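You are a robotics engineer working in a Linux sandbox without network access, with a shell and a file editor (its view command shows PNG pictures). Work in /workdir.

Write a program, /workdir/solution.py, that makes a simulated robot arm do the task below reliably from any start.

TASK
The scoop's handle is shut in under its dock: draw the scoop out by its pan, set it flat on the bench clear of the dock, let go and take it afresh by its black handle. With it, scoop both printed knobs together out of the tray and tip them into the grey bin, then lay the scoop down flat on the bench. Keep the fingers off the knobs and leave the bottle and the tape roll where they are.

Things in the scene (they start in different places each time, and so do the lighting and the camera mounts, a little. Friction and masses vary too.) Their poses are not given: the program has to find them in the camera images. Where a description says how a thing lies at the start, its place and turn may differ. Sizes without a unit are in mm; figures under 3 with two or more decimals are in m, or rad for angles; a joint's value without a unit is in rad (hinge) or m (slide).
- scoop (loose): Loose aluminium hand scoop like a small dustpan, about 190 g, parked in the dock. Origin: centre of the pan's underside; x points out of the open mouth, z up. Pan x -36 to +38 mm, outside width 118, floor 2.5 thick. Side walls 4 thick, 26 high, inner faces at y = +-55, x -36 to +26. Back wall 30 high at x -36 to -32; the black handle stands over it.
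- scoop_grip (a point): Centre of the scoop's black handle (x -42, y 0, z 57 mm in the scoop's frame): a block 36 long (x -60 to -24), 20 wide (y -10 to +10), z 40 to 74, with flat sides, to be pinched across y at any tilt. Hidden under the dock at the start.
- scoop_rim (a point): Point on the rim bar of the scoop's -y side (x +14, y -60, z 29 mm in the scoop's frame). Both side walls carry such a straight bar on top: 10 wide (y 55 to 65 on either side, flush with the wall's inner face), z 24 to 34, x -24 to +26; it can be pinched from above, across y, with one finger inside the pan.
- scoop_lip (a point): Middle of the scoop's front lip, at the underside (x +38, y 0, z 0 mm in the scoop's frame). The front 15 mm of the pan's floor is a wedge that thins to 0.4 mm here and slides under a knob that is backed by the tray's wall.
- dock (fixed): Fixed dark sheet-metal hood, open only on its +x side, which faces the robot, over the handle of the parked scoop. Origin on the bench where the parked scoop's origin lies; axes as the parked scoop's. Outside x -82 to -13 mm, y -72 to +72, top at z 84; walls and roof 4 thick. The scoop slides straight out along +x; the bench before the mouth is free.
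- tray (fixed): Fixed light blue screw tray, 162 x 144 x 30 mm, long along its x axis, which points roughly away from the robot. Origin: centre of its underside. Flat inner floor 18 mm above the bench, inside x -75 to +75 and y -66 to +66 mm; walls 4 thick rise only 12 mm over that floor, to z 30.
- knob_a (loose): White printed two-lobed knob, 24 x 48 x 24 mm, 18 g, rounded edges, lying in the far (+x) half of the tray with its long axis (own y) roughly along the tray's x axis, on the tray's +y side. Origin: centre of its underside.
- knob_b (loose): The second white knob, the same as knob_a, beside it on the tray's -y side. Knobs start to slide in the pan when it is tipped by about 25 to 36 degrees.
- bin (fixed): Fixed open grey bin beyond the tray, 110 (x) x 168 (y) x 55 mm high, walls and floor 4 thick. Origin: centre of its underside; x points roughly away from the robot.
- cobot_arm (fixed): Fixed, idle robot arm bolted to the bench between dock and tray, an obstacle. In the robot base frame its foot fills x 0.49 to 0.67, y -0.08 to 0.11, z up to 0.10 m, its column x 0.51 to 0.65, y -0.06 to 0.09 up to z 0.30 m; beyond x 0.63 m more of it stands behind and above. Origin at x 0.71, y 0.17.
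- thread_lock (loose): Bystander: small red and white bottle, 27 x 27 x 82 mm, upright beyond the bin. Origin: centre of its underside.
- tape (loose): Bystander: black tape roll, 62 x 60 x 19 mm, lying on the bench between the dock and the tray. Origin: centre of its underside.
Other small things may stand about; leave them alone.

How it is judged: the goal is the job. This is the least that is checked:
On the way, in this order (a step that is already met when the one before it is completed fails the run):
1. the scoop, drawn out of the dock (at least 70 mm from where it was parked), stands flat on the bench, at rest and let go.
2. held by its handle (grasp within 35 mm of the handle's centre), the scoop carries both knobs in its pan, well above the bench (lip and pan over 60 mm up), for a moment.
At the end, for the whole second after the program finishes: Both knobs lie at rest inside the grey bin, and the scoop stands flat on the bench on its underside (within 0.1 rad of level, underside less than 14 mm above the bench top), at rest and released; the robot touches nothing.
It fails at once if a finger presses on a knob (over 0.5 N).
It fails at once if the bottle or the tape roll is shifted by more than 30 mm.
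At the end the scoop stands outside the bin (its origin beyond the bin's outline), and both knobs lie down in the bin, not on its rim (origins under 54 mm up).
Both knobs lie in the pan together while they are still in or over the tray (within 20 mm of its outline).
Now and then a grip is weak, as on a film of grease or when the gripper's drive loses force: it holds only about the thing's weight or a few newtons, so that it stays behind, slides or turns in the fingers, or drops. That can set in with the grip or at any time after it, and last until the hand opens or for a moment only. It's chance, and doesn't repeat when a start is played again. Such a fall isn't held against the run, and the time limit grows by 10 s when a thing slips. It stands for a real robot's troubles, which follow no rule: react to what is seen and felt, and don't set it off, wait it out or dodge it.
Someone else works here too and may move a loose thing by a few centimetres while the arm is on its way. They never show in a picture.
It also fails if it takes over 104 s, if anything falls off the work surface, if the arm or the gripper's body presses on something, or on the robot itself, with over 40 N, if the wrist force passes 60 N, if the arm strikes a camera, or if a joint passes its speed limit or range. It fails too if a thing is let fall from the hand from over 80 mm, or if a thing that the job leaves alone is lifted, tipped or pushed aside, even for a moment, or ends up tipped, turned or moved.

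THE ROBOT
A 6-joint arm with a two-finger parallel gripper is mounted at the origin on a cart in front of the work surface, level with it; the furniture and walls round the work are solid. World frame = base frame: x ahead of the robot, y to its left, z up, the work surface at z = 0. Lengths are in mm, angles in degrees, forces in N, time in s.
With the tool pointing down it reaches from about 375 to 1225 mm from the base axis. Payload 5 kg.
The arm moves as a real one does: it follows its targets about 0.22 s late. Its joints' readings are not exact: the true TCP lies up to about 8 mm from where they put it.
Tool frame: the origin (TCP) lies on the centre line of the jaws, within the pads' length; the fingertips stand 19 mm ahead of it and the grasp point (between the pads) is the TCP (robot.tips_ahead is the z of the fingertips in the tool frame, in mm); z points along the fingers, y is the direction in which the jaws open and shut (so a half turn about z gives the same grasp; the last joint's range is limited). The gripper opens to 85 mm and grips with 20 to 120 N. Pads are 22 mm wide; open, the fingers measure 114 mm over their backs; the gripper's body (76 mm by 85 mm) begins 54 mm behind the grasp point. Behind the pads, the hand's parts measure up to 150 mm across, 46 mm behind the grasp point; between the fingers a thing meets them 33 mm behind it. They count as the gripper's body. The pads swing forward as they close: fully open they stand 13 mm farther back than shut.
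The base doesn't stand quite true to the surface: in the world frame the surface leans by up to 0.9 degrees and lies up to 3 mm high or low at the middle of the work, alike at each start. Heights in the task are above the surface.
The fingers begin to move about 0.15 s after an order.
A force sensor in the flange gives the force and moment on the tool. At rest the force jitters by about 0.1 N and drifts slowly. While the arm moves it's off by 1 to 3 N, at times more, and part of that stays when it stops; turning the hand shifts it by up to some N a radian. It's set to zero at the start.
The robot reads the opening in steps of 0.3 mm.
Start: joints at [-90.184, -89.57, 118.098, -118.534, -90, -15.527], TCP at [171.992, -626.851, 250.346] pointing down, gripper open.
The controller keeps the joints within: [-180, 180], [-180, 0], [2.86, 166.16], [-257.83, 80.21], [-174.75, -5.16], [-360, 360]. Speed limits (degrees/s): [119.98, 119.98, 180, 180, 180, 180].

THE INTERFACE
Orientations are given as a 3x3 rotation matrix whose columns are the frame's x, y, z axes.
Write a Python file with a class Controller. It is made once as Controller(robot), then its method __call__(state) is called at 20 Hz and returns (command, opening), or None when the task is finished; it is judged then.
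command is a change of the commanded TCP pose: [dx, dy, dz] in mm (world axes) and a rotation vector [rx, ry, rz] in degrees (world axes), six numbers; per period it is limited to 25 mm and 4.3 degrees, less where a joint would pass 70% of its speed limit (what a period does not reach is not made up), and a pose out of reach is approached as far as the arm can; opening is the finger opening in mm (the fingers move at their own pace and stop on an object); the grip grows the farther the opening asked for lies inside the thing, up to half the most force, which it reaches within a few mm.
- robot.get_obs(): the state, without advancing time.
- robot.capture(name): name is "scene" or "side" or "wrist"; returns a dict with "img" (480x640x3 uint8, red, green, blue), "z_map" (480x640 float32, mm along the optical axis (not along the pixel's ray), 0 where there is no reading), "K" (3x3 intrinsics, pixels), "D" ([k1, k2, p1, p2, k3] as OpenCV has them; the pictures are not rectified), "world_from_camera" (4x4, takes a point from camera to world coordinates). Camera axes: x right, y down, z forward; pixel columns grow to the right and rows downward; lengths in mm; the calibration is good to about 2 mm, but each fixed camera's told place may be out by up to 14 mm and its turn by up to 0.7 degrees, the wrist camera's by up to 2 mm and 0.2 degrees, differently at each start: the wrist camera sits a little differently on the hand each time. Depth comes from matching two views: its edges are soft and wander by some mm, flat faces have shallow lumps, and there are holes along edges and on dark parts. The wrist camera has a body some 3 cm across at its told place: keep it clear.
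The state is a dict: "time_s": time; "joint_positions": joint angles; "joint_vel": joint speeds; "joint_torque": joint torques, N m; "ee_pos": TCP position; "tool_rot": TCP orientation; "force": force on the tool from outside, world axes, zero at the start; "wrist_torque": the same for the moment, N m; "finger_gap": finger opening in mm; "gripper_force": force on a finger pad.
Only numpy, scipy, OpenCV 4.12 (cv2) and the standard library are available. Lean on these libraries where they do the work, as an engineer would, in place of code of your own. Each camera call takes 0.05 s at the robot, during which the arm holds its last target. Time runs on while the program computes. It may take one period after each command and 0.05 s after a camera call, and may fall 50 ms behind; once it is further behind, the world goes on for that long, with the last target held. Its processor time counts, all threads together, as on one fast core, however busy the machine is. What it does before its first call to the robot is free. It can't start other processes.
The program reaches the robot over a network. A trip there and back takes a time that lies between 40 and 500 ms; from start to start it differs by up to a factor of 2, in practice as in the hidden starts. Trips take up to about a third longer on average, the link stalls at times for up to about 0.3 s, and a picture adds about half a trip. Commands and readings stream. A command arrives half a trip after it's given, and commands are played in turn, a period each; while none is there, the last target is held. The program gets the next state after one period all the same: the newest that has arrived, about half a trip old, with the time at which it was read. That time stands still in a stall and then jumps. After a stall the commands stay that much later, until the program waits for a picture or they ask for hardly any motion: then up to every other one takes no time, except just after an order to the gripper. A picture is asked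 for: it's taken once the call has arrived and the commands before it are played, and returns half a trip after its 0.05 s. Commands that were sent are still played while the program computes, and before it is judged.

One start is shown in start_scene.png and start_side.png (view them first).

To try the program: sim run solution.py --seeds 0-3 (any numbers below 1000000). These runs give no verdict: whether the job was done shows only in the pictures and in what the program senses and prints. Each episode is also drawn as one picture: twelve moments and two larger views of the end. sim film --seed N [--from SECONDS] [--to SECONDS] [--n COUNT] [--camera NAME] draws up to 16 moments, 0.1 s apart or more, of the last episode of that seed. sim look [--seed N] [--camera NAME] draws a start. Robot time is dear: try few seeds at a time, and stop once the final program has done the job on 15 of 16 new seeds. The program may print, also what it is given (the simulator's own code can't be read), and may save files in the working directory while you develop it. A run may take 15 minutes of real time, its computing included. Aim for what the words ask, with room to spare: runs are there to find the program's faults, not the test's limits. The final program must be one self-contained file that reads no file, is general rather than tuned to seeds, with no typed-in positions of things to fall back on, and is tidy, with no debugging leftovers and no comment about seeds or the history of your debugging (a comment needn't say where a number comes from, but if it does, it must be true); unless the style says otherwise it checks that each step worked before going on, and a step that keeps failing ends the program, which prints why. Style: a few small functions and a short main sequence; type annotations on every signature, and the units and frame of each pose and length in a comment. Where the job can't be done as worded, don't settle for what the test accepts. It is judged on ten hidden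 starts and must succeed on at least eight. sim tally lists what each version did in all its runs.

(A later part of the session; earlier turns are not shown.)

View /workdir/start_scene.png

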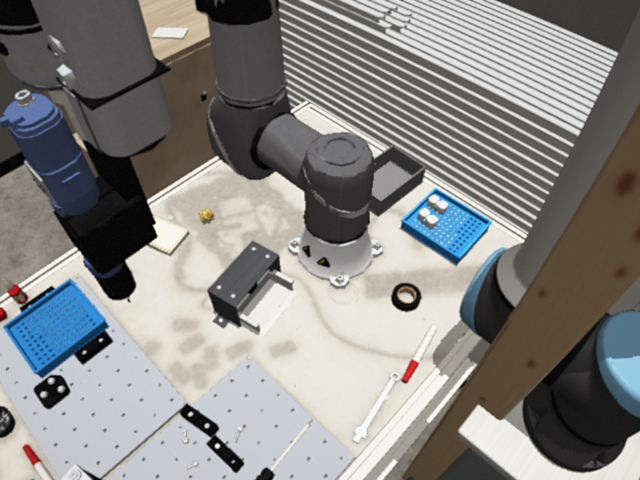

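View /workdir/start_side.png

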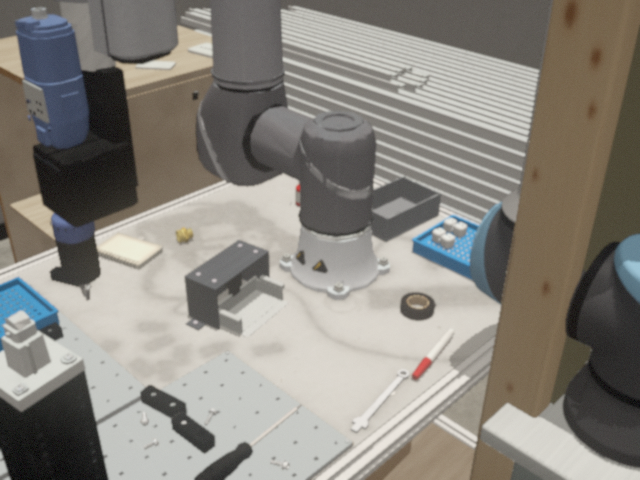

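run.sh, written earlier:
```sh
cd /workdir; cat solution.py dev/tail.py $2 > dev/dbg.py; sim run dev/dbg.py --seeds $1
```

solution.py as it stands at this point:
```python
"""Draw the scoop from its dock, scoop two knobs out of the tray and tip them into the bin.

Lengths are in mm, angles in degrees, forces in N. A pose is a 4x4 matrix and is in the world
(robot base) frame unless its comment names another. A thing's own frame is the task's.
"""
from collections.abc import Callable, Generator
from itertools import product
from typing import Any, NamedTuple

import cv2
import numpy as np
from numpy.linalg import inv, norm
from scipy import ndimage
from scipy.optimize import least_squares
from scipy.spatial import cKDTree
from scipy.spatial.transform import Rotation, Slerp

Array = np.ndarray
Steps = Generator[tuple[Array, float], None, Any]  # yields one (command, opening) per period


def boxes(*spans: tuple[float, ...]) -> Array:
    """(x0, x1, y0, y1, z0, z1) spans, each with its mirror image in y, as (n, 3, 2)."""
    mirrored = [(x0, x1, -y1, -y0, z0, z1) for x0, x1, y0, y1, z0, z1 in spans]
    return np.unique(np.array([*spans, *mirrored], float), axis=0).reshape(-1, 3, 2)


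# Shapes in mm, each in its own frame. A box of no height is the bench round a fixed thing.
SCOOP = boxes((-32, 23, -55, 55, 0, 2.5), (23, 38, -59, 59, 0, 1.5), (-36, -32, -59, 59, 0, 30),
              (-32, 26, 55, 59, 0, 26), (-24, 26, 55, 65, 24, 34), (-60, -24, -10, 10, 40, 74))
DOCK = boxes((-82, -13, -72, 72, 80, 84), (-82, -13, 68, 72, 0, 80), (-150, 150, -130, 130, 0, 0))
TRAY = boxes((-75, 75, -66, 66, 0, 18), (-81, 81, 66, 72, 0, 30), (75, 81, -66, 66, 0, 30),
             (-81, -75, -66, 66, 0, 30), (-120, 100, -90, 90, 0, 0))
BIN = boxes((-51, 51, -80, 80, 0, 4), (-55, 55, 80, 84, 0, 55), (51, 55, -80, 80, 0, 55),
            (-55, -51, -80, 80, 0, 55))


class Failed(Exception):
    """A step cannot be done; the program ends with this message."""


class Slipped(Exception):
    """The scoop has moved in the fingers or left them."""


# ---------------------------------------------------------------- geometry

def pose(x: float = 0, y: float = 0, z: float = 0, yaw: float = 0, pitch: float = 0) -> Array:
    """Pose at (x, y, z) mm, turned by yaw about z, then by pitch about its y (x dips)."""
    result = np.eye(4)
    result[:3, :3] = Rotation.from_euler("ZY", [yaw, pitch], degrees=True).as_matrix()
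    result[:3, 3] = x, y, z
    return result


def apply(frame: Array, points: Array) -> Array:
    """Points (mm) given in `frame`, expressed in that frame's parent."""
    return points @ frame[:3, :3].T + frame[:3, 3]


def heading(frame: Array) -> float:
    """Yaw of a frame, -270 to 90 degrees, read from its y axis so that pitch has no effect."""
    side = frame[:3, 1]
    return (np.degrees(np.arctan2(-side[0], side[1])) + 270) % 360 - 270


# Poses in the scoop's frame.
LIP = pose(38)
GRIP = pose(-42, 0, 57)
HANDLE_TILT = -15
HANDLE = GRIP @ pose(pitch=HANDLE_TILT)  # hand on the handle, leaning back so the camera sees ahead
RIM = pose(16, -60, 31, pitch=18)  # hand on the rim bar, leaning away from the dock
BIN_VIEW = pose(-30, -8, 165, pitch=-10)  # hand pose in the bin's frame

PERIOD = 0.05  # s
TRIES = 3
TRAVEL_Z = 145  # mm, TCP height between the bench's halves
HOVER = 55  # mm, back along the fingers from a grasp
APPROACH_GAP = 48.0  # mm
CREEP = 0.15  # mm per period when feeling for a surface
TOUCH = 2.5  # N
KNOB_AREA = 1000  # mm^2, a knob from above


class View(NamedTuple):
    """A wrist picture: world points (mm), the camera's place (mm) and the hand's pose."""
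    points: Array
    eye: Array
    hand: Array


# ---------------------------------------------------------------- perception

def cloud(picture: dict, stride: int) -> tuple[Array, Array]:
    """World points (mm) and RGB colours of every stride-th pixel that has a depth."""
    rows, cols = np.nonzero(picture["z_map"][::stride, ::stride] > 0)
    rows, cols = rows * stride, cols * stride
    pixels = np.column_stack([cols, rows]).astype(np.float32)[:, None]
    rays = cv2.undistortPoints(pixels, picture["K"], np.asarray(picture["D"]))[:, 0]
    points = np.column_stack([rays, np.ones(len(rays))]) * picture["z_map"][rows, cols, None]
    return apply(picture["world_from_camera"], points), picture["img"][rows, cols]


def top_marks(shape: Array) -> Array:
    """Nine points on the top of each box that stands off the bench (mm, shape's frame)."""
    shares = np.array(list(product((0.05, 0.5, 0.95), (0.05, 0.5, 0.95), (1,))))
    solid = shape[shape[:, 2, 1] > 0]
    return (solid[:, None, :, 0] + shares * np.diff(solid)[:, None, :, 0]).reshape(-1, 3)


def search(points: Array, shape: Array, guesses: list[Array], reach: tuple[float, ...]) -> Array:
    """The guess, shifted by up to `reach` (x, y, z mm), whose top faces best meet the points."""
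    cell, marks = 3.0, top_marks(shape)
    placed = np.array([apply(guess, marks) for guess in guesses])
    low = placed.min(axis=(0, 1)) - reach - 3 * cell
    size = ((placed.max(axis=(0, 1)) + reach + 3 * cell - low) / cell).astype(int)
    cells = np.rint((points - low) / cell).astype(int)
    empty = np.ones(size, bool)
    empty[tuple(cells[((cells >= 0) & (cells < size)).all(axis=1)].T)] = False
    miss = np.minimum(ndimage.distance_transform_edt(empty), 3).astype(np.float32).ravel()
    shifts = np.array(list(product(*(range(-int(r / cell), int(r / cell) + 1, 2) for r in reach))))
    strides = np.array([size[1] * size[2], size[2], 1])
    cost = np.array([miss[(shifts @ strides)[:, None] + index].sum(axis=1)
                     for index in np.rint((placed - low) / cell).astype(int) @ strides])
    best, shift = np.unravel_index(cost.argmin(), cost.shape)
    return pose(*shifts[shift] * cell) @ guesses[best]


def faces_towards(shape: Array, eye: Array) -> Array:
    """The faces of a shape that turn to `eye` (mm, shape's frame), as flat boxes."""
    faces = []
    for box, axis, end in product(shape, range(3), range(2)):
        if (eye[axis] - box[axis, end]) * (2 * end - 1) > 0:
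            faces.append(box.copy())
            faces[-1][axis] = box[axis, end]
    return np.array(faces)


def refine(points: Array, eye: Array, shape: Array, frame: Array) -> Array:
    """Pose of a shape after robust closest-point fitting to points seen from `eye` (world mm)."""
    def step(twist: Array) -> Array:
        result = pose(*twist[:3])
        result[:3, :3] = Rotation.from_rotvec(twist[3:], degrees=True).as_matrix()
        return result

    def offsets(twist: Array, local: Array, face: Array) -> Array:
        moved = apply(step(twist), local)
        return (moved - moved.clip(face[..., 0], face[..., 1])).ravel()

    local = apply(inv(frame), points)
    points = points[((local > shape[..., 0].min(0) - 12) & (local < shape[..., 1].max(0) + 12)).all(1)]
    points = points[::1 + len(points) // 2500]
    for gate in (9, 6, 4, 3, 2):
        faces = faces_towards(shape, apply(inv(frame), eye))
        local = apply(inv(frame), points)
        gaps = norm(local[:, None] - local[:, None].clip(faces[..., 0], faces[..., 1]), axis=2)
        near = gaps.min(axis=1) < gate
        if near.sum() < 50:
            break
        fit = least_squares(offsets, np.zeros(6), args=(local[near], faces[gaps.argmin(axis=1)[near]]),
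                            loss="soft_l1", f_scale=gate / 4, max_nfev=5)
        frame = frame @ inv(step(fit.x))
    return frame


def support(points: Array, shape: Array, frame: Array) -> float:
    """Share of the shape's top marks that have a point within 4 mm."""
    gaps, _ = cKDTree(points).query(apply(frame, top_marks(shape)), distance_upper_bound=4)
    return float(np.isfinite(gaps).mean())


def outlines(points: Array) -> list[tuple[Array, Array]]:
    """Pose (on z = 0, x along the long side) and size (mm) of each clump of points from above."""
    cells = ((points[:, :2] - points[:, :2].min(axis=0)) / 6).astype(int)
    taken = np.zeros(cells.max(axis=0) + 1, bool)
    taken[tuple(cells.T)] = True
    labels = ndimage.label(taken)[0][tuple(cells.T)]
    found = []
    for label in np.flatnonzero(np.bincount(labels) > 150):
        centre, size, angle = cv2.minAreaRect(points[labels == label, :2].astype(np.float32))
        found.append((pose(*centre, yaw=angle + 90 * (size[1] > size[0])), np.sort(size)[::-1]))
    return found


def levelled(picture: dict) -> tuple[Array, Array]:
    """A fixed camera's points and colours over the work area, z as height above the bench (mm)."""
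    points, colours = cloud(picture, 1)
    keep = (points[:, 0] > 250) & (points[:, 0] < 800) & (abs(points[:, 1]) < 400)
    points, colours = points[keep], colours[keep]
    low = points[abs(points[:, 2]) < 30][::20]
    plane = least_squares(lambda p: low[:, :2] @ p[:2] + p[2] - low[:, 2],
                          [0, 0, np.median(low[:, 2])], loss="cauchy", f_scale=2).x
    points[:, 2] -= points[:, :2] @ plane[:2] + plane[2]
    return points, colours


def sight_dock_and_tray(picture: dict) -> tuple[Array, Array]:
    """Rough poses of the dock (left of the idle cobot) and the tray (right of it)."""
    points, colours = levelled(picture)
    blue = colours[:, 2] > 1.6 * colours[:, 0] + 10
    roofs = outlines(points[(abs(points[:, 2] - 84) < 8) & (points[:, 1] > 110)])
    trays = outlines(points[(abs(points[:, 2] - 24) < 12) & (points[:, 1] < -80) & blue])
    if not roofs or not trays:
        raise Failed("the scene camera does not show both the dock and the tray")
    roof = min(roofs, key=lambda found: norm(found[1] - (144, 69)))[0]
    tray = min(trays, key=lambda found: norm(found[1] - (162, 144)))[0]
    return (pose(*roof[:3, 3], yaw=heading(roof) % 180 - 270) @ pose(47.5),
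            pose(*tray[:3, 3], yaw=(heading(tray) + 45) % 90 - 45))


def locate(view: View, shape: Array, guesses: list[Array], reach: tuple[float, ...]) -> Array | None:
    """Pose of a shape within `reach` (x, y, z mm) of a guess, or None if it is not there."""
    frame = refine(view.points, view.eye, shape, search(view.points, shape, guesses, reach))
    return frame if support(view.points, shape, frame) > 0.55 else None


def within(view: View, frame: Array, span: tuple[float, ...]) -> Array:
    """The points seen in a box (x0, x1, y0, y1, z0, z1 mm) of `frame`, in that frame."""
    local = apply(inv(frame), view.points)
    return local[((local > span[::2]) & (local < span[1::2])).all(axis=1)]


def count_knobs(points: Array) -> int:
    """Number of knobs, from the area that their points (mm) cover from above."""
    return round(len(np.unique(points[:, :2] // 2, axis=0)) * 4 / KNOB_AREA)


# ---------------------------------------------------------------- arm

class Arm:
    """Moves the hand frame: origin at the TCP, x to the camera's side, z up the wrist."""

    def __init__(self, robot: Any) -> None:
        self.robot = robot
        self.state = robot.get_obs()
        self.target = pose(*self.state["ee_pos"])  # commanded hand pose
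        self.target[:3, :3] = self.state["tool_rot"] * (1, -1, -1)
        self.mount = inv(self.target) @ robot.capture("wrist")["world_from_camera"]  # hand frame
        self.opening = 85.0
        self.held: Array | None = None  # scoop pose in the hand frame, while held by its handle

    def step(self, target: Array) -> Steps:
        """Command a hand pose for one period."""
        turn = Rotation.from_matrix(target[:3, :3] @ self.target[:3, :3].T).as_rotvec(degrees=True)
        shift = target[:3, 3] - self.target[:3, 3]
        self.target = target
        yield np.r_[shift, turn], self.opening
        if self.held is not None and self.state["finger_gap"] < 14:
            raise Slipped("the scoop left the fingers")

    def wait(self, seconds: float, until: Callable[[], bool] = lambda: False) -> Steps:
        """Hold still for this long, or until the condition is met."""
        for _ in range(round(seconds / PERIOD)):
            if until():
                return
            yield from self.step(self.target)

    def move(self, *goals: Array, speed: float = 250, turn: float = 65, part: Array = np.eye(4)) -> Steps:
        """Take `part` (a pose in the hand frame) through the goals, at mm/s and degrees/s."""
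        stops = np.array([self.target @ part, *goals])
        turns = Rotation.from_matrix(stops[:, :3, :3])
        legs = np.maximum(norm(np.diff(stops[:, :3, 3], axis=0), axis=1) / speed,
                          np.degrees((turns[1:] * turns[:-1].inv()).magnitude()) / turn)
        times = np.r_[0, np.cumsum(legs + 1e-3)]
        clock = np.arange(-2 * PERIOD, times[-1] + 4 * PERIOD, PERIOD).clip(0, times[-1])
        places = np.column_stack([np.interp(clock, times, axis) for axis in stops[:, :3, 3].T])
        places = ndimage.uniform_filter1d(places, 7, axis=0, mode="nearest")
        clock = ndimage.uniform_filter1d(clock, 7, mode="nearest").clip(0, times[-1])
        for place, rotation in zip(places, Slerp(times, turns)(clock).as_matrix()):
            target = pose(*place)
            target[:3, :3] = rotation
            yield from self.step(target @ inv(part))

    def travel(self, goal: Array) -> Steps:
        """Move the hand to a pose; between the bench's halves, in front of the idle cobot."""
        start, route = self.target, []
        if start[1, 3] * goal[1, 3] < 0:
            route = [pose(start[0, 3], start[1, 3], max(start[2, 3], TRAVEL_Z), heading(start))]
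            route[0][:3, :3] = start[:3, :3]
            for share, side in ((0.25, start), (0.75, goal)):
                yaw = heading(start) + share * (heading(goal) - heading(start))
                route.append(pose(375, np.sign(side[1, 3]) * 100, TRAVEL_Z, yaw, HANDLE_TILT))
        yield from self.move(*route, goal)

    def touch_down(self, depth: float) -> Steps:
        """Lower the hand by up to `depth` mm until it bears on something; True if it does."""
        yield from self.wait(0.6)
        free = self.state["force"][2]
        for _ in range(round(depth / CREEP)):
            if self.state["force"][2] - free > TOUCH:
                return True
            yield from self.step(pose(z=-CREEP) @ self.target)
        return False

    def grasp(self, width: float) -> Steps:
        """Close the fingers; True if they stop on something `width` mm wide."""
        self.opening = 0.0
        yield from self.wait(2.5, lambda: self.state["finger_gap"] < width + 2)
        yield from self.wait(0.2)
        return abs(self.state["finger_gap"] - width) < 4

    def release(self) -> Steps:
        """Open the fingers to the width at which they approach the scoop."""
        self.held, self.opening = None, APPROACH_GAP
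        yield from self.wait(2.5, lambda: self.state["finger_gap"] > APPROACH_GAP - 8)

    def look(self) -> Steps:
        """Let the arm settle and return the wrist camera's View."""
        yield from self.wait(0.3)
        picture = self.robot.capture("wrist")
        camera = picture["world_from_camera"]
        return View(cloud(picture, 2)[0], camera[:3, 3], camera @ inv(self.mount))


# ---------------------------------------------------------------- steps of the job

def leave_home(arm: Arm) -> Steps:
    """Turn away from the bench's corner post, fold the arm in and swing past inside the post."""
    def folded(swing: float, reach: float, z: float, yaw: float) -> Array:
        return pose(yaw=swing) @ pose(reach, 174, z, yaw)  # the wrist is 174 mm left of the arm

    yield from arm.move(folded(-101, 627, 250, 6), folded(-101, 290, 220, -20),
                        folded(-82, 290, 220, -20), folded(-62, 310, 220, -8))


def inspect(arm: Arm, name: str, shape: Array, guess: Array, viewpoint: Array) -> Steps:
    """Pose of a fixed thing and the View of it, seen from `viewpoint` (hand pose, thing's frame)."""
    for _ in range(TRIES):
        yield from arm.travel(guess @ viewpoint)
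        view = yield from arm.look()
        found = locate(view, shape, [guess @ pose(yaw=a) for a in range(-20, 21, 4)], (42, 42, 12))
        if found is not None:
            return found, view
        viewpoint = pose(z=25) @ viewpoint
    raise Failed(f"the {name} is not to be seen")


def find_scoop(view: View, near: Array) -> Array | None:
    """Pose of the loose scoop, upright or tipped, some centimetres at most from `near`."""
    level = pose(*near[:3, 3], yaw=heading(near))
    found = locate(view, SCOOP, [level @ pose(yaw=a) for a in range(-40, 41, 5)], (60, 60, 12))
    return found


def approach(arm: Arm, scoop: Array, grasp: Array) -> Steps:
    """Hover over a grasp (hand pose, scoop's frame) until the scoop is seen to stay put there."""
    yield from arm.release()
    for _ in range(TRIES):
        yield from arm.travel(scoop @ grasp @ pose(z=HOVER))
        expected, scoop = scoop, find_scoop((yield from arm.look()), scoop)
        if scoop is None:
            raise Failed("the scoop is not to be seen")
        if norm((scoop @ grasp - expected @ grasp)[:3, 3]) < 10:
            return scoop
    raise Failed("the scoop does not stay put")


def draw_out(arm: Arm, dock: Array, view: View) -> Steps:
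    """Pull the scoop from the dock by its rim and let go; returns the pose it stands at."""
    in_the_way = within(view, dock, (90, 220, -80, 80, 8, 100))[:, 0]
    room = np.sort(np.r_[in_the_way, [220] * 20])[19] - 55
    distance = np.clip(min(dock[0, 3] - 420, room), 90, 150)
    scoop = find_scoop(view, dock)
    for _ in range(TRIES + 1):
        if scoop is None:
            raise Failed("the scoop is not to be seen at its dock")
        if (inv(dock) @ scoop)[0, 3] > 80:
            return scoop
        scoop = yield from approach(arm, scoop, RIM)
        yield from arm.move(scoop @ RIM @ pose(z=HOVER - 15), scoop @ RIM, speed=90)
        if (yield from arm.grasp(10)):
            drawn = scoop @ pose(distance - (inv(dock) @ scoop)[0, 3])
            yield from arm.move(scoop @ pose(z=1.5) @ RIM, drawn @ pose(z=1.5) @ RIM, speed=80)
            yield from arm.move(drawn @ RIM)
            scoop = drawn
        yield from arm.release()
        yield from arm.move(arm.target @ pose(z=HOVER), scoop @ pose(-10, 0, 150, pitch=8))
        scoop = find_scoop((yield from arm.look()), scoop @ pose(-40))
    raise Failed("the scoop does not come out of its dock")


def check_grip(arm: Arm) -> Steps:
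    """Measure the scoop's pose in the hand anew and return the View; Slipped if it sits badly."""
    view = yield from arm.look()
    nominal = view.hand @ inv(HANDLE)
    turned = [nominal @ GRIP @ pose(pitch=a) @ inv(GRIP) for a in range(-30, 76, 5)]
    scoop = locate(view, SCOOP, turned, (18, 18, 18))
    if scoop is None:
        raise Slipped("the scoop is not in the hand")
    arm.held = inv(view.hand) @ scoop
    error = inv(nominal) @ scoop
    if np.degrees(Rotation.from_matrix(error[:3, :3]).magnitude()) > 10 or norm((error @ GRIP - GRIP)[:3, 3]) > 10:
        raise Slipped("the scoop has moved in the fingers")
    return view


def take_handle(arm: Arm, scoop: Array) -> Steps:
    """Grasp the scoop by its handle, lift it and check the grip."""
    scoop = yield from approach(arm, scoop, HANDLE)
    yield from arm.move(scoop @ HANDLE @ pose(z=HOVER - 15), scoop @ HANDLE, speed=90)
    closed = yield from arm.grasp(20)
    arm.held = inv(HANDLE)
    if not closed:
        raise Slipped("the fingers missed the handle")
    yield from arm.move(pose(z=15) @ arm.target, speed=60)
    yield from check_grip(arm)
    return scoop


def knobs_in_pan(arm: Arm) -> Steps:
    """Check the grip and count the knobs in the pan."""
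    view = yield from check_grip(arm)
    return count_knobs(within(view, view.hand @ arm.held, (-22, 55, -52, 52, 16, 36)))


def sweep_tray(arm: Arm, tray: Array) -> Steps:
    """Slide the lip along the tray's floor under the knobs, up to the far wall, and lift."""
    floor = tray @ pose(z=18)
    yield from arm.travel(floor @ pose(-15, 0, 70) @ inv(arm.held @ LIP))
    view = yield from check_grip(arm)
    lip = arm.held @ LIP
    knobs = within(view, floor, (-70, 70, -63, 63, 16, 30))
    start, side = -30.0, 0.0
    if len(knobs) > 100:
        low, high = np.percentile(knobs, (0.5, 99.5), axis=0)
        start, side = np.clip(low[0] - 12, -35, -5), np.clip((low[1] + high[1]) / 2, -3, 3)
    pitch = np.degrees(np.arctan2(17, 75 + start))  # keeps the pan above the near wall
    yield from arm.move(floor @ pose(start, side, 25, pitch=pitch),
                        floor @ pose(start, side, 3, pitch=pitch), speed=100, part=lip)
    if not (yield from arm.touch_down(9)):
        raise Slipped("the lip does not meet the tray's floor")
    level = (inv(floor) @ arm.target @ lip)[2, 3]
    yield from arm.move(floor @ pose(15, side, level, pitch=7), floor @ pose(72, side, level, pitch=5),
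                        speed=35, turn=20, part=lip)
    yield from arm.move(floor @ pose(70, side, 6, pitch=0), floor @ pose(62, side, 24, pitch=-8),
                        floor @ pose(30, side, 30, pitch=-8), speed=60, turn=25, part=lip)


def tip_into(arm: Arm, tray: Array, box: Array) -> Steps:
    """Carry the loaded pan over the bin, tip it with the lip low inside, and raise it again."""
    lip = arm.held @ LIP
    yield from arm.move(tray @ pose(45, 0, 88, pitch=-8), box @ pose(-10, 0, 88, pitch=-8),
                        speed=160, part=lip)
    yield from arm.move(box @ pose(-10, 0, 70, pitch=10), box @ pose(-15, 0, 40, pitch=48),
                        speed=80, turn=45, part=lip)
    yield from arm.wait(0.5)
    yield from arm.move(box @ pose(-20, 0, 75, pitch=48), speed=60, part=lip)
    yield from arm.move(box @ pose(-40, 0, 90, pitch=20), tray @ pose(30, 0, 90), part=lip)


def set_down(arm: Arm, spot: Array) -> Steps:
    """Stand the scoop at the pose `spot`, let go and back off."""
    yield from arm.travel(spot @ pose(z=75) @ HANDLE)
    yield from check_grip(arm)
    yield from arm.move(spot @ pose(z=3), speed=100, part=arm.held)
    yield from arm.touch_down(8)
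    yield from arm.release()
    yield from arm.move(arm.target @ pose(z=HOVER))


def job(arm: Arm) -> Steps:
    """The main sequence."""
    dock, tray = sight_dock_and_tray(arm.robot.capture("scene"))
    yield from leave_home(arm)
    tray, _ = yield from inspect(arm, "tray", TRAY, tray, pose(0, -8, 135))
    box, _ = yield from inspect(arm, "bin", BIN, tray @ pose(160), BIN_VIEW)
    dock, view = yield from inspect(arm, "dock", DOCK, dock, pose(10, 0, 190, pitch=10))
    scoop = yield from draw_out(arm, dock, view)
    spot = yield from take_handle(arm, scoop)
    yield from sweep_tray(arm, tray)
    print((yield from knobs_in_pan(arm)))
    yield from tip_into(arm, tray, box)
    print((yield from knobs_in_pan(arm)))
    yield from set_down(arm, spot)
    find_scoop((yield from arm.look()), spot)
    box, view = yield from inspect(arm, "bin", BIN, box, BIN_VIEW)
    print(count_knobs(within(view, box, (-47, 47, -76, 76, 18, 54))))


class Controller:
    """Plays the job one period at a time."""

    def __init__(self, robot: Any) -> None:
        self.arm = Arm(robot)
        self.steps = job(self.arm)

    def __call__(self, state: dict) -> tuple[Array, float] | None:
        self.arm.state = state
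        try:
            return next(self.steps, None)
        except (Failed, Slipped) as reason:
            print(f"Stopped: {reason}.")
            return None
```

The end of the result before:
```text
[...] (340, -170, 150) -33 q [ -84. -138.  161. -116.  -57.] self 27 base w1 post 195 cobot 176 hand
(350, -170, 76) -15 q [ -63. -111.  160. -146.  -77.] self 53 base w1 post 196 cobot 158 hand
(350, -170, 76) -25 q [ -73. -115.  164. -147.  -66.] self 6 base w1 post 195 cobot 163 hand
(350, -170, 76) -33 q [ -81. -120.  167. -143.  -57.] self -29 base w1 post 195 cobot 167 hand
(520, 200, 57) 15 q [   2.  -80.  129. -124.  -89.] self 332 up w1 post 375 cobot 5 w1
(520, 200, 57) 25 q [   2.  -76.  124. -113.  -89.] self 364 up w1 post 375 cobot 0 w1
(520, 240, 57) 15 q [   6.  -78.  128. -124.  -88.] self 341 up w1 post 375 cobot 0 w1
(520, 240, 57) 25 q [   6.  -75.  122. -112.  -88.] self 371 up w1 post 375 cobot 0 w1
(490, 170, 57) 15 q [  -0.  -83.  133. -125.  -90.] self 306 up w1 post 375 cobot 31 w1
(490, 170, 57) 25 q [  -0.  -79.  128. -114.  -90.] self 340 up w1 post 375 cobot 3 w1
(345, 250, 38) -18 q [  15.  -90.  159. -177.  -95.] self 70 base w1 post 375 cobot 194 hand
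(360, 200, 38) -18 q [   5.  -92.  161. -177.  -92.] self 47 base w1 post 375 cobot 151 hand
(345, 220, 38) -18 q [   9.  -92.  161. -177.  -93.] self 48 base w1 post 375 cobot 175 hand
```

```bash
cd /workdir; python3 - <<'E'
s=open('solution.py').read()
a=s.index("# ---------------------------------------------------------------- arm")
s=s[:a]+'''def find_scoop(view: View, near: Array) -> Array | None:
    """Pose of the loose scoop: upright and close to `near`, or else tumbled further about."""
    level = pose(*near[:3, 3], yaw=heading(near))
    found = locate(view, SCOOP, [level @ pose(yaw=a) for a in range(-40, 41, 5)], (60, 60, 12))
    if found is None:
        tumbled = product(range(-60, 61, 10), range(-20, 61, 10))
        found = locate(view, SCOOP, [level @ pose(0, 0, 24, *turn) for turn in tumbled], (78, 78, 30))
    return found


def clear_spot(picture: dict, spot: Array, offset: Array) -> Array:
    """`spot`, or the nearest pose to it with nothing in the way; `offset` corrects the picture (mm)."""
    points = levelled(picture)[0]
    things = apply(inv(spot), points[(points[:, 2] > 14) & (points[:, 2] < 100)] + offset)
    for shift in sorted(product(range(0, 41, 10), range(-50, 51, 10)), key=norm):
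        if (abs(things[:, :2] - shift) < (45, 68)).all(axis=1).sum() < 20:
            return spot @ pose(*shift)
    raise Failed("there is no room to lay the scoop down")


# ---------------------------------------------------------------- arm

class Arm:
    """Moves the hand frame: origin at the TCP, x to the camera's side, z up the wrist."""

    def __init__(self, robot: Any) -> None:
        self.robot = robot
        self.state = robot.get_obs()
        self.target = self.measured()  # commanded hand pose
        self.mount = inv(self.target) @ robot.capture("wrist")["world_from_camera"]  # hand frame
        self.opening = 85.0  # mm
        self.held: Array | None = None  # scoop pose in the hand frame, while held by its handle

    def measured(self) -> Array:
        """The hand pose of the newest reading."""
        hand = pose(*self.state["ee_pos"])
        hand[:3, :3] = self.state["tool_rot"] * (1, -1, -1)
        return hand

    def step(self, target: Array) -> Steps:
        """Command a hand pose for one period."""
        turn = Rotation.from_matrix(target[:3, :3] @ self.target[:3, :3].T).as_rotvec(degrees=True)
        shift = target[:3, 3] - self.target[:3, 3]
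        self.target = target
        yield np.r_[shift, turn], self.opening
        if self.held is not None and self.state["finger_gap"] < 14:
            raise Dropped(self.measured() @ self.held)

    def wait(self, seconds: float, until: Callable[[], bool] = lambda: False) -> Steps:
        """Hold still for this long, or until the condition is met."""
        for _ in range(round(seconds / PERIOD)):
            if until():
                return
            yield from self.step(self.target)

    def move(self, *goals: Array, speed: float = 250, turn: float = 65, part: Array = np.eye(4),
             limit: float = np.inf) -> Steps:
        """Take `part` (a pose in the hand frame) through the goals, at mm/s and degrees/s.

        If the force changes by more than `limit` N, go back to where it did and return False.
        """
        free = self.state["force"]
        for place in smooth_path([self.target @ part, *goals], speed, turn):
            yield from self.step(place @ inv(part))
            if norm(self.state["force"] - free) > limit:
                yield from self.step(self.measured())
                return False
        return True

    def travel(self, goal: Array) -> Steps:
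        """Move the hand to a pose; between the bench's halves, in front of the idle cobot."""
        start, route = self.target, []
        if start[1, 3] * goal[1, 3] < 0:
            route.append(pose(z=max(TRAVEL_Z - start[2, 3], 0)) @ start)
            for share, end in ((0.25, start), (0.75, goal)):
                yaw = heading(start) + share * (heading(goal) - heading(start))
                route.append(pose(375, np.sign(end[1, 3]) * 100, TRAVEL_Z, yaw, HANDLE_TILT))
        yield from self.move(*route, goal)

    def touch_down(self, depth: float) -> Steps:
        """Creep down by up to `depth` mm until the hand bears lightly; True if it does."""
        yield from self.wait(0.7)
        free = self.state["force"][2]
        for _ in range(round(depth / CREEP)):
            yield from self.step(pose(z=-CREEP) @ self.target)
            if self.state["force"][2] - free > TOUCH:
                yield from self.step(pose(z=self.state["ee_pos"][2] - 0.6 - self.target[2, 3]) @ self.target)
                return True
        return False

    def grasp(self, width: float) -> Steps:
        """Close the fingers; True if they stop on something `width` mm wide."""
        yield from self.wait(0.1)
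        self.opening = 0.0
        yield from self.wait(2.5, lambda: self.state["finger_gap"] < width + 2)
        yield from self.wait(0.15)
        return abs(self.state["finger_gap"] - width) < 4

    def release(self, gap: float) -> Steps:
        """Open the fingers to `gap` mm."""
        self.held, self.opening = None, gap
        yield from self.wait(2.5, lambda: self.state["finger_gap"] > gap - 6)

    def look(self) -> Steps:
        """Let the arm settle and return the wrist camera's View."""
        yield from self.wait(0.3)
        picture = self.robot.capture("wrist")
        camera = picture["world_from_camera"]
        return View(cloud(picture, 2)[0], camera[:3, 3], camera @ inv(self.mount))


# ---------------------------------------------------------------- steps of the job

def leave_home(arm: Arm) -> Steps:
    """Turn away from the bench's corner post, fold the arm in and swing past inside the post."""
    def folded(swing: float, reach: float, z: float, yaw: float) -> Array:
        return pose(yaw=swing) @ pose(reach, 174, z, yaw)  # the wrist is 174 mm left of the arm

    yield from arm.move(folded(-101, 627, 250, 6), folded(-101, 290, 220, -20),
                        folded(-82, 290, 220, -20), folded(-62, 310, 220, -8))


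def inspect(arm: Arm, name: str, shape: Array, guess: Array, viewpoint: Array) -> Steps:
    """Pose of a fixed thing and the View of it, seen from `viewpoint` (hand pose, thing's frame)."""
    for attempt in range(TRIES):
        yield from arm.travel(pose(z=20 * attempt) @ guess @ viewpoint)
        view = yield from arm.look()
        found = locate(view, shape, [guess @ pose(yaw=a) for a in range(-20, 21, 4)], (42, 42, 12))
        if found is not None:
            return found, view
    raise Failed(f"the {name} is not to be seen")


def seek_scoop(arm: Arm, near: Array) -> Steps:
    """Back the open hand off and return the pose of the loose scoop, expected at about `near`."""
    yield from arm.move(pose(z=HOVER) @ arm.target)
    for back in (0, 50, -30):
        above = pose(*near[:3, 3], yaw=heading(near)) @ pose(-30 - back, 0, 150 + abs(back) / 2)
        yield from arm.move(above)
        scoop = find_scoop((yield from arm.look()), near)
        if scoop is not None:
            return scoop
    raise Failed("the scoop is not to be seen")


def approach(arm: Arm, scoop: Array, grasp: Array, gap: float) -> Steps:
    """Hover over a grasp (hand pose, scoop's frame) until the scoop is seen to stay put there."""
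    yield from arm.release(gap)
    for _ in range(TRIES):
        if (scoop @ grasp)[2, 2] < 0.7:
            raise Failed("the scoop lies where the hand cannot take it")
        yield from arm.travel(scoop @ grasp @ pose(z=HOVER))
        expected, scoop = scoop, find_scoop((yield from arm.look()), scoop)
        if scoop is None:
            scoop = yield from seek_scoop(arm, expected)
        elif norm((scoop @ grasp - expected @ grasp)[:3, 3]) < 10:
            return scoop
    raise Failed("the scoop does not stay put")


def draw_distance(view: View, dock: Array) -> float:
    """How far to draw the scoop (mm): on past the idle cobot's column where there is room."""
    ahead = np.sort(within(view, dock, (90, 220, -80, 80, 8, 100))[:, 0])
    room = ahead[20] - 55 if len(ahead) > 20 else np.inf
    return float(np.clip(min(dock[0, 3] - 420, room), 92, 160))


def draw_out(arm: Arm, dock: Array, scoop: Array, distance: float) -> Steps:
    """Pull the scoop `distance` mm from the dock by its rim and let go; returns its pose."""
    for _ in range(TRIES + 1):
        scoop = yield from approach(arm, scoop, RIM, RIM_GAP)
        yield from arm.move(scoop @ RIM @ pose(z=HOVER - 15), scoop @ RIM, speed=90)
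        if (yield from arm.grasp(10)):
            drawn = dock @ pose(distance - (inv(dock) @ scoop)[0, 3]) @ inv(dock) @ scoop
            yield from arm.move(scoop @ pose(z=1.5) @ RIM, drawn @ pose(z=1.5) @ RIM,
                                drawn @ pose(z=0.5) @ RIM, speed=80, limit=30)
            yield from arm.wait(0.25)
        yield from arm.release(RIM_GAP)
        scoop = yield from seek_scoop(arm, arm.target @ inv(RIM) @ pose(-35))
        if (inv(dock) @ scoop)[0, 3] > distance - 12:
            return scoop
        print("The scoop stayed behind; drawing it again.")
    raise Failed("the scoop does not come out of its dock")


def measure_grip(arm: Arm) -> Steps:
    """Measure the scoop's pose in the hand anew; returns the View."""
    view = yield from arm.look()
    turned = [view.hand @ inv(HANDLE) @ GRIP @ pose(pitch=a) @ inv(GRIP) for a in range(-30, 76, 5)]
    scoop = locate(view, SCOOP, turned, (18, 18, 24))
    if scoop is None:
        raise Dropped(view.hand @ arm.held)
    arm.held = inv(view.hand) @ scoop
    return view


def sits_well(held: Array) -> bool:
    """Whether the scoop (pose in the hand frame) is still much as it was grasped."""
    error = inv(GRIP) @ HANDLE @ held @ GRIP
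    return angle(error) < 9 and norm(error[:3, 3]) < 10


def check_grip(arm: Arm) -> Steps:
    """Measure the grip and return the View and the number of knobs in the pan."""
    view = yield from measure_grip(arm)
    if not sits_well(arm.held):
        raise Slipped("the scoop has moved in the fingers")
    return view, count_knobs(within(view, view.hand @ arm.held, (-22, 55, -52, 52, 16, 52)))


def take_handle(arm: Arm, dock: Array, scoop: Array) -> Steps:
    """Grasp the scoop by its handle, lift it and check the grip."""
    scoop = yield from approach(arm, scoop, HANDLE, HANDLE_GAP)
    if norm((inv(dock) @ scoop @ GRIP)[:2, 3]) < 28:
        scoop = yield from draw_out(arm, dock, scoop, 92)
        scoop = yield from approach(arm, scoop, HANDLE, HANDLE_GAP)
    yield from arm.move(scoop @ HANDLE @ pose(z=HOVER - 15), scoop @ HANDLE, speed=90)
    if not (yield from arm.grasp(20)):
        raise Dropped(scoop)
    arm.held = inv(HANDLE)
    yield from arm.move(pose(z=20) @ arm.target, speed=70)
    yield from check_grip(arm)
    yield from arm.move(pose(z=50) @ arm.target)


def sweep(arm: Arm, floor: Array, view: View) -> Steps:
    """Slide the lip along the tray's floor (a pose) under the knobs, to the far wall, and lift."""
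    lip = arm.held @ LIP
    knobs = within(view, floor, (-70, 70, -63, 63, 16, 30))
    start, side = -35.0, 0.0  # mm, floor's frame
    if len(knobs) > 100:
        low, high = np.percentile(knobs, (0.5, 99.5), axis=0)
        start, side = np.clip(low[0] - 14, -35, -5), np.clip((low[1] + high[1]) / 2, -4, 4)
    pitch = np.degrees(np.arctan2(17, 75 + start))  # keeps the pan above the near wall
    yield from arm.move(floor @ pose(start, side, 25, pitch=pitch),
                        floor @ pose(start, side, 2.5, pitch=pitch), speed=100, part=lip)
    if not (yield from arm.touch_down(9)):
        raise Slipped("the lip does not meet the tray's floor")
    level = (inv(floor) @ arm.target @ lip)[2, 3]
    yield from arm.move(floor @ pose(15, side, level, pitch=7), floor @ pose(72, side, level, pitch=5),
                        speed=30, turn=20, part=lip, limit=22)
    end = (inv(floor) @ arm.target @ lip)[0, 3]
    yield from arm.move(floor @ pose(end - 2, side, 6), floor @ pose(end - 10, side, 26, pitch=-8),
                        floor @ pose(42, side, 40, pitch=-8), speed=60, turn=25, part=lip)


def load(arm: Arm, tray: Array, wanted: int) -> Steps:
    """Scoop in the tray until the pan holds `wanted` knobs."""
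    floor = tray @ pose(z=18)
    for _ in range(TRIES):
        yield from arm.travel(floor @ pose(-25, 0, 80) @ inv(arm.held @ LIP))
        view, loaded = yield from check_grip(arm)
        if loaded < wanted:
            yield from sweep(arm, floor, view)
            _, loaded = yield from check_grip(arm)
        if loaded >= wanted:
            return
        print(f"The pan holds {loaded} of {wanted} knobs; scooping again.")
    raise Failed("the knobs do not come into the pan")


def tip_into(arm: Arm, tray: Array, grey_bin: Array) -> Steps:
    """Carry the loaded pan over the bin, tip it with the lip low inside, and see it empty."""
    lip = arm.held @ LIP
    yield from arm.move(tray @ pose(48, 0, 90, pitch=-8), grey_bin @ pose(-8, 0, 90, pitch=-8),
                        speed=160, part=lip)
    for steepest in (47, 56):
        yield from arm.move(grey_bin @ pose(-2, 0, 50, pitch=15), grey_bin @ pose(-4, 0, 31, pitch=33),
                            grey_bin @ pose(-14, 0, 31, pitch=steepest), speed=80, turn=45, part=lip)
        yield from arm.wait(0.4)
        yield from arm.move(grey_bin @ pose(-24, 0, 50, pitch=steepest),
                            grey_bin @ pose(-20, 0, 80, pitch=40), speed=70, part=lip)
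        yield from arm.move(grey_bin @ pose(-20, 0, 110, pitch=10), part=lip)
        if (yield from check_grip(arm))[1] == 0:
            return
        lip = arm.held @ LIP
    raise Failed("the knobs do not leave the pan")


def set_down(arm: Arm, spot: Array) -> Steps:
    """Lower the scoop to `spot` and let go; one that has turned goes down lip first."""
    above = spot @ pose(z=75) @ HANDLE
    if norm((above - arm.target)[:2, 3]) > 40:
        yield from arm.move(pose(z=max(above[2, 3] - arm.target[2, 3], 0)) @ arm.target)
    yield from arm.travel(above)
    yield from measure_grip(arm)
    scoop = np.eye(4) if sits_well(arm.held) else inv(spot) @ above @ arm.held  # spot's frame
    x, y, _ = (LIP - scoop @ LIP)[:3, 3]
    goal = spot @ pose(x, y, 0.7 - apply(scoop, UNDERSIDE)[:, 2].min()) @ scoop
    yield from arm.move(goal @ inv(scoop) @ pose(z=15) @ scoop, speed=120, part=arm.held)
    yield from arm.move(goal, speed=40, part=arm.held, limit=15)
    yield from arm.wait(0.25)
    yield from arm.release(HANDLE_GAP)


def let_go(arm: Arm, spot: Array) -> Steps:
    """Set the scoop down at `spot`; returns about where it is, there or where it fell."""
    try:
        yield from set_down(arm, spot)
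        return spot
    except Dropped as fall:
        return (yield from after_drop(arm, fall))


def after_drop(arm: Arm, fall: Dropped) -> Steps:
    """Open the hand and return the level pose on the bench under where the scoop was lost."""
    print("The scoop is not in the fingers; looking for it.")
    yield from arm.release(HANDLE_GAP)
    return pose(*fall.scoop[:2, 3], 10, heading(fall.scoop))


def stands_on_bench(scoop: Array, dock: Array, grey_bin: Array) -> bool:
    """Whether the scoop stands flat on the bench, the plane z = 0 of the dock's frame."""
    local = inv(dock) @ scoop
    return local[2, 2] > 0.997 and local[2, 3] < 8 and norm((scoop - grey_bin)[:2, 3]) > 100


def job(arm: Arm) -> Steps:
    """The main sequence."""
    rough_dock, tray = sight_dock_and_tray(arm.robot.capture("scene"))
    yield from leave_home(arm)
    tray, _ = yield from inspect(arm, "tray", TRAY, tray, TRAY_VIEW)
    grey_bin, _ = yield from inspect(arm, "bin", BIN, tray @ pose(160), BIN_VIEW)
    dock, view = yield from inspect(arm, "dock", DOCK, rough_dock, DOCK_VIEW)
    scoop = spot = yield from draw_out(arm, dock, dock, draw_distance(view, dock))

    wanted = 2  # knobs still to be scooped
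    for _ in range(TRIES + 2):
        try:
            yield from take_handle(arm, dock, scoop)
            if wanted:
                yield from load(arm, tray, wanted)
                wanted = 0
                yield from tip_into(arm, tray, grey_bin)
                spot = clear_spot(arm.robot.capture("scene"), spot, (dock - rough_dock)[:3, 3])
            scoop = yield from let_go(arm, spot)
        except Dropped as fall:
            scoop = yield from after_drop(arm, fall)
        except Slipped as slip:
            print(f"Taking the scoop afresh: {slip}.")
            scoop = yield from let_go(arm, spot if arm.target[1, 3] > 0 else tray @ IN_TRAY)
        scoop = yield from seek_scoop(arm, scoop)
        if not wanted and stands_on_bench(scoop, dock, grey_bin):
            _, view = yield from inspect(arm, "bin", BIN, grey_bin, BIN_VIEW)
            wanted = max(2 - count_knobs(within(view, grey_bin, (-47, 47, -76, 76, 18, 60))), 0)
            if not wanted:
                print("Done: both knobs are in the bin and the scoop stands on the bench.")
                return
    raise Failed("the scoop keeps slipping")


class Controller:
    """Plays the job one period at a time."""

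    def __init__(self, robot: Any) -> None:
        self.arm = Arm(robot)
        self.steps = job(self.arm)

    def __call__(self, state: dict) -> tuple[Array, float] | None:
        self.arm.state = state
        try:
            return next(self.steps, None)
        except Failed as reason:
            print(f"Stopped: {reason}.")
            return None
'''
s=s.replace('''    """The scoop has moved in the fingers or left them."""
''','''    """The scoop has moved in the fingers and must be taken afresh."""


class Dropped(Exception):
    """The scoop is not in the fingers; `scoop` is its last known pose."""

    def __init__(self, scoop: Array) -> None:
        super().__init__()
        self.scoop = scoop
''')
s=s.replace('''# Poses in the scoop's frame.
''','''def angle(frame: Array) -> float:
    """How far a pose is turned, in degrees."""
    return float(np.degrees(Rotation.from_matrix(frame[:3, :3]).magnitude()))


def smooth_path(stops: list[Array], speed: float, turn: float) -> Array:
    """One pose per period through the stops at mm/s and degrees/s, with eased ends and corners."""
    corners = np.array(stops)
    legs = [max(norm((b - a)[:3, 3]) / speed, angle(inv(a) @ b) / turn, 1e-3) for a, b in pairwise(stops)]
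    times = np.r_[0, np.cumsum(legs)]
    clock = np.arange(-2 * PERIOD, times[-1] + 4 * PERIOD, PERIOD).clip(0, times[-1])
    places = np.column_stack([np.interp(clock, times, axis) for axis in corners[:, :3, 3].T])
    eased = ndimage.uniform_filter1d(np.column_stack([places, clock]), 7, axis=0, mode="nearest")
    turns = Slerp(times, Rotation.from_matrix(corners[:, :3, :3]))
    path = np.tile(np.eye(4), (len(clock), 1, 1))
    path[:, :3, 3] = eased[:, :3]
    path[:, :3, :3] = turns(eased[:, 3].clip(0, times[-1])).as_matrix()
    return path


# In the scoop's frame.
''')
s=s.replace("from itertools import product","from itertools import pairwise, product")
s=s.replace("HANDLE_TILT = -15","UNDERSIDE = np.array(list(product((-36, 38), (-59, 59), (0,))), float)  # the pan's corners\nHANDLE_TILT = -10")
s=s.replace("RIM = pose(16, -60, 31, pitch=18)","RIM = pose(16, -60, 37, pitch=18)")
s=s.replace("BIN_VIEW = pose(-30, -8, 165, pitch=-10)  # hand pose in the bin's frame\n","""
# Hand poses for looking at a thing, each in that thing's frame.
TRAY_VIEW = pose(0, -8, 135)
BIN_VIEW = pose(-30, -8, 165, pitch=-10)
DOCK_VIEW = pose(10, 0, 190, pitch=10)
IN_TRAY = pose(-34, 0, 18)  # scoop standing in the tray's near half, tray's frame
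""")
s=s.replace("APPROACH_GAP = 48.0  # mm\nCREEP = 0.15","RIM_GAP, HANDLE_GAP = 36.0, 50.0  # mm, finger openings round each grasp\nCREEP = 0.12")
open('solution.py','w').write(s)
t=open('dev/tail.py').read()
t+='''
_sw=sweep
def sweep(arm,floor,view):
    k=within(view, floor, (-70, 70, -63, 63, 16, 30))
    if len(k): print('      knobs',np.percentile(k,(0.5,99.5),axis=0)[:,:2].T.ravel())
    return (yield from _sw(arm,floor,view))
_in=inspect
def inspect(arm,name,*a):
    T,v=yield from _in(arm,name,*a)
    if name=='tray': print('      knobs',np.percentile(within(v,T,(-70,72,-63,63,34,48)),(0.5,99.5),axis=0)[:,:2].T.ravel())
    return T,v
_cs=clear_spot
def clear_spot(p,s,o):
    r=_cs(p,s,o);print('      spot shift',(inv(s)@r)[:2,3],'offset',o);return r
'''
open('dev/tail.py','w').write(t)
E
sh dev/run.sh 0-3
```

```text
seed 0: ran (99.98 s, 0.51 s of it while the program computed)
  peaks (forces smoothed over 0.04 s; joint_speed as a share of its limit): {'wrist_N': 15.31, 'joint_speed': 0.52}
  printed:
    /workdir/data/run_217976313.pkl
      5.2 tray [ 494.3 -239.8   10.    -5.3   -1.1   -0.8] 0.84 cpu 0.12
          knobs [  9.6  67.5 -40.1  38. ]
      6.8 bin [ 688.5 -214.2   13.4    2.4   -1.1   -0.9] 1.00 cpu 0.09
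     11.2 dock [588.8 243.    7.  175.2   1.2   0.7] 1.00 cpu 0.07
     12.6 scoop [584.1 249.5   6.5 172.3   1.5   0.3] 0.85 cpu 0.10
     18.6 scoop [497.4 256.4   4.6 172.6   1.4   0.7] 0.96 cpu 0.14
     20.2 scoop [498.3 256.4   4.2 172.2   1.3   0.7] 0.94 cpu 0.10
     23.1 held [-0.7 -0.9 -0.7  0.4 -0.2  0.1] 0.94
          area 0
     27.6 held [-0.9 -0.8 -0.7  0.3 -0.2  0.1] 0.94
          area 0
          knobs [-19.4  33.8 -42.2  58. ]
     36.8 held [-0.9 -1.  -0.7  0.3 -0.2  0. ] 0.96
          area 2364
     42.7 held [-0.7 -1.  -0.8  0.3 -0.1  0.1] 0.94
          area 0
          spot shift [0. 0.] offset [14.1  4.6  7. ]
     47.6 held [-0.9 -0.8 -0.8  0.3 -0.2  0.1] 0.94
     51.6 scoop [497.4 256.4   4.7 172.5   1.2   0.7] 0.93 cpu 0.14
     56.1 bin [ 688.8 -213.5   13.4    2.5   -1.    -0.9] 0.98 cpu 0.11
          area 1460
     60.6 scoop [497.1 256.5   4.2 172.1   1.2   0.7] 0.94 cpu 0.12
     63.7 held [-0.4 -0.8 -0.7  0.4 -0.1  0.1] 0.94
          area 0
     68.2 held [-0.4 -1.1 -0.6  0.7 -0.1  0. ] 0.94
          area 0
          knobs [-20.1 -15.5 -46.7  47.1]
     77.3 held [-0.4 -0.9 -0.7  0.4 -0.1  0. ] 0.94
          area 0
    The pan holds 0 of 1 knobs; scooping again.
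     78.6 held [-0.5 -0.8 -0.6  0.3 -0.1  0. ] 0.94
          area 0
          knobs [-16.6 -12.7 -44.8  52.6]
     87.7 held [-0.4 -0.9 -0.7  0.4 -0.1  0.1] 0.94
          area 0
    The pan holds 0 of 1 knobs; scooping again.
     89.0 held [-0.5 -0.9 -0.6  0.3 -0.1  0.1] 0.96
          area 0
          knobs [-16.8 -12.8 -62.1  61.4]
     98.2 held [-0.4 -0.9 -0.6  0.4 -0.1  0. ] 0.96
          area 0
    The pan holds 0 of 1 knobs; scooping again.
    Stopped: the knobs do not come into the pan.
seed 1: ran (54.78 s, 0.56 s of it while the program computed)
  peaks (forces smoothed over 0.04 s; joint_speed as a share of its limit): {'wrist_N': 7.69, 'joint_speed': 0.59}
  printed:
    /workdir/data/run_217976565.pkl
      5.2 tray [ 434.2 -228.6    8.7    4.9   -0.8   -1.1] 0.93 cpu 0.09
          knobs [-25.9  66.2 -42.2  54.2]
      6.6 bin [ 613.8 -234.3   12.4   -1.3   -1.    -1. ] 1.00 cpu 0.15
     10.6 dock [ 559.9  217.2    6.5 -171.4    1.1    0.8] 1.00 cpu 0.12
     11.9 scoop [ 558.2  216.2    5.9 -171.6    1.2    0.6] 0.85 cpu 0.13
     18.2 scoop [ 422.   193.5    3.9 -171.8    1.     0.9] 0.93 cpu 0.11
     19.7 scoop [ 422.9  193.5    3.6 -171.4    1.1    1. ] 0.94 cpu 0.10
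     22.5 held [-0.7  1.4 -0.8 -0.5 -0.2  0. ] 0.96
          area 0
     26.8 held [-0.8  1.2 -0.8 -0.3 -0.2  0. ] 0.96
          area 0
          knobs [-17.3  35.4 -44.8  39.2]
     35.7 held [-0.9  1.1 -0.9 -0.2 -0.2  0. ] 0.96
          area 2432
     41.4 held [-0.7  1.2 -0.8 -0.  -0.1  0. ] 0.96
          area 0
          spot shift [0. 0.] offset [-1.6 -0.4  6.5]
     45.7 held [-0.7  1.3 -0.9 -0.1 -0.2  0. ] 0.96
     49.4 scoop [ 422.1  193.     4.1 -171.5    0.9    1. ] 0.93 cpu 0.14
     53.2 bin [ 614.3 -234.2   12.4   -1.3   -1.    -1. ] 0.98 cpu 0.09
          area 2244
    Done: both knobs are in the bin and the scoop stands on the bench.
seed 2: ran (99.04 s, 0.64 s of it while the program computed)
  peaks (forces smoothed over 0.04 s; joint_speed as a share of its limit): {'wrist_N': 15.24, 'joint_speed': 0.52}
  printed:
    /workdir/data/run_217976351.pkl
      5.2 tray [ 474.9 -201.9    8.5   -5.2   -1.2   -1.2] 0.98 cpu 0.11
          knobs [ 14.5  69.  -39.1  40.8]
      6.8 bin [ 677.3 -182.7   11.9   -5.5   -1.2   -1. ] 1.00 cpu 0.14
     11.0 dock [551.6 221.3   5.9 178.8   1.2   0.5] 0.56 cpu 0.11
     12.4 scoop [551.4 223.7   5.2 172.1   1.4   0.1] 0.85 cpu 0.11
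     19.0 scoop [420.  226.2   2.9 172.9   1.2   0.3] 0.94 cpu 0.10
     20.6 scoop [420.7 225.9   2.4 172.    1.2   0.6] 0.93 cpu 0.18
     23.7 held [-0.7 -0.5 -0.6  0.2  0.  -0.1] 0.94
          area 0
     28.1 held [-0.8 -0.6 -0.7  0.3 -0.1 -0.1] 0.94
          area 0
          knobs [-17.5  35.9 -42.4  50.3]
     37.2 held [-0.9 -0.4 -0.7  0.1 -0.1 -0.1] 0.96
          area 2392
     43.2 held [-0.8 -0.5 -0.8 -0.  -0.1 -0.1] 0.94
          area 0
          spot shift [0. 0.] offset [ 11.6 -15.9   5.9]
     47.8 held [-0.8 -0.3 -0.8 -0.1 -0.1 -0.1] 0.93
     51.8 scoop [420.1 226.5   3.1 172.5   1.2   0.4] 0.94 cpu 0.15
     56.0 bin [ 677.7 -181.8   12.    -5.6   -1.2   -1. ] 1.00 cpu 0.13
          area 1392
     60.2 scoop [419.4 226.4   2.4 172.9   1.3   0.4] 0.96 cpu 0.14
     63.1 held [-0.9 -0.3 -0.8  0.  -0.2 -0. ] 0.94
          area 0
     67.5 held [-0.9 -0.5 -0.8  0.2 -0.2 -0.1] 0.94
          area 0
          knobs [-18.1 -14.6 -55.6  61.9]
     76.5 held [-0.9 -0.5 -0.7  0.1 -0.2 -0. ] 0.93
          area 0
    The pan holds 0 of 1 knobs; scooping again.
     77.8 held [-0.9 -0.5 -0.7  0.2 -0.2 -0. ] 0.96
          area 0
          knobs [-16.4 -13.4 -58.8  62.5]
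     86.9 held [-0.9 -0.5 -0.7  0.1 -0.1 -0.1] 0.96
          area 0
    The pan holds 0 of 1 knobs; scooping again.
     88.2 held [-1.  -0.4 -0.8  0.2 -0.2 -0.1] 0.94
          area 0
          knobs [-16.5 -13.  -59.6  61.2]
     97.2 held [-1.  -0.6 -0.7  0.2 -0.2 -0. ] 0.96
          area 0
    The pan holds 0 of 1 knobs; scooping again.
    Stopped: the knobs do not come into the pan.
seed 3: ran (56.71 s, 0.48 s of it while the program computed)
  peaks (forces smoothed over 0.04 s; joint_speed as a share of its limit): {'wrist_N': 10.59, 'joint_speed': 0.54}
  printed:
    /workdir/data/run_217976311.pkl
      5.2 tray [ 483.3 -226.6    9.8    0.6   -1.    -1. ] 0.93 cpu 0.12
          knobs [-25.8  59.6 -36.3  55.5]
      6.7 bin [ 673.  -214.7   13.5   -4.1   -1.    -0.9] 1.00 cpu 0.09
     11.1 dock [ 616.6  244.     7.5 -169.6    1.1    0.9] 0.89 cpu 0.12
     12.6 scoop [ 615.3  245.2    6.8 -170.     1.2    0.8] 0.85 cpu 0.10
     19.3 scoop [ 458.9  215.8    4.5 -169.2    1.3    0.9] 0.94 cpu 0.11
     20.8 scoop [ 460.8  216.4    4.5 -169.9    1.1    1. ] 0.96 cpu 0.15
     23.8 held [-0.6 -0.  -0.8 -0.1 -0.2  0.1] 0.93
          area 0
     27.9 held [-0.6 -0.2 -0.7  0.1 -0.2  0.1] 0.93
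          area 0
          knobs [-17.1  35.3 -40.2  53.9]
     36.9 held [-0.6 -0.1 -0.8  0.  -0.2  0. ] 0.94
          area 2368
     42.6 held [-0.6 -0.3 -0.7  0.  -0.1  0.1] 0.93
          area 0
          spot shift [ 0. -0.] offset [-0.5 -5.6  7.5]
     47.0 held [-0.7  0.1 -0.8 -0.2 -0.1  0.1] 0.94
     50.9 scoop [ 458.6  215.5    4.8 -168.9    1.     1. ] 0.94 cpu 0.12
     55.0 bin [ 673.2 -214.4   13.5   -4.1   -1.    -0.9] 0.98 cpu 0.13
          area 1540
    Done: both knobs are in the bin and the scoop stands on the bench.
seed 0 drawn, picture: /workdir/pics/film_12_0.png
seed 1 drawn, picture: /workdir/pics/film_12_1.png
seed 2 drawn, picture: /workdir/pics/film_12_2.png
seed 3 drawn, picture: /workdir/pics/film_12_3.png
4 run
```

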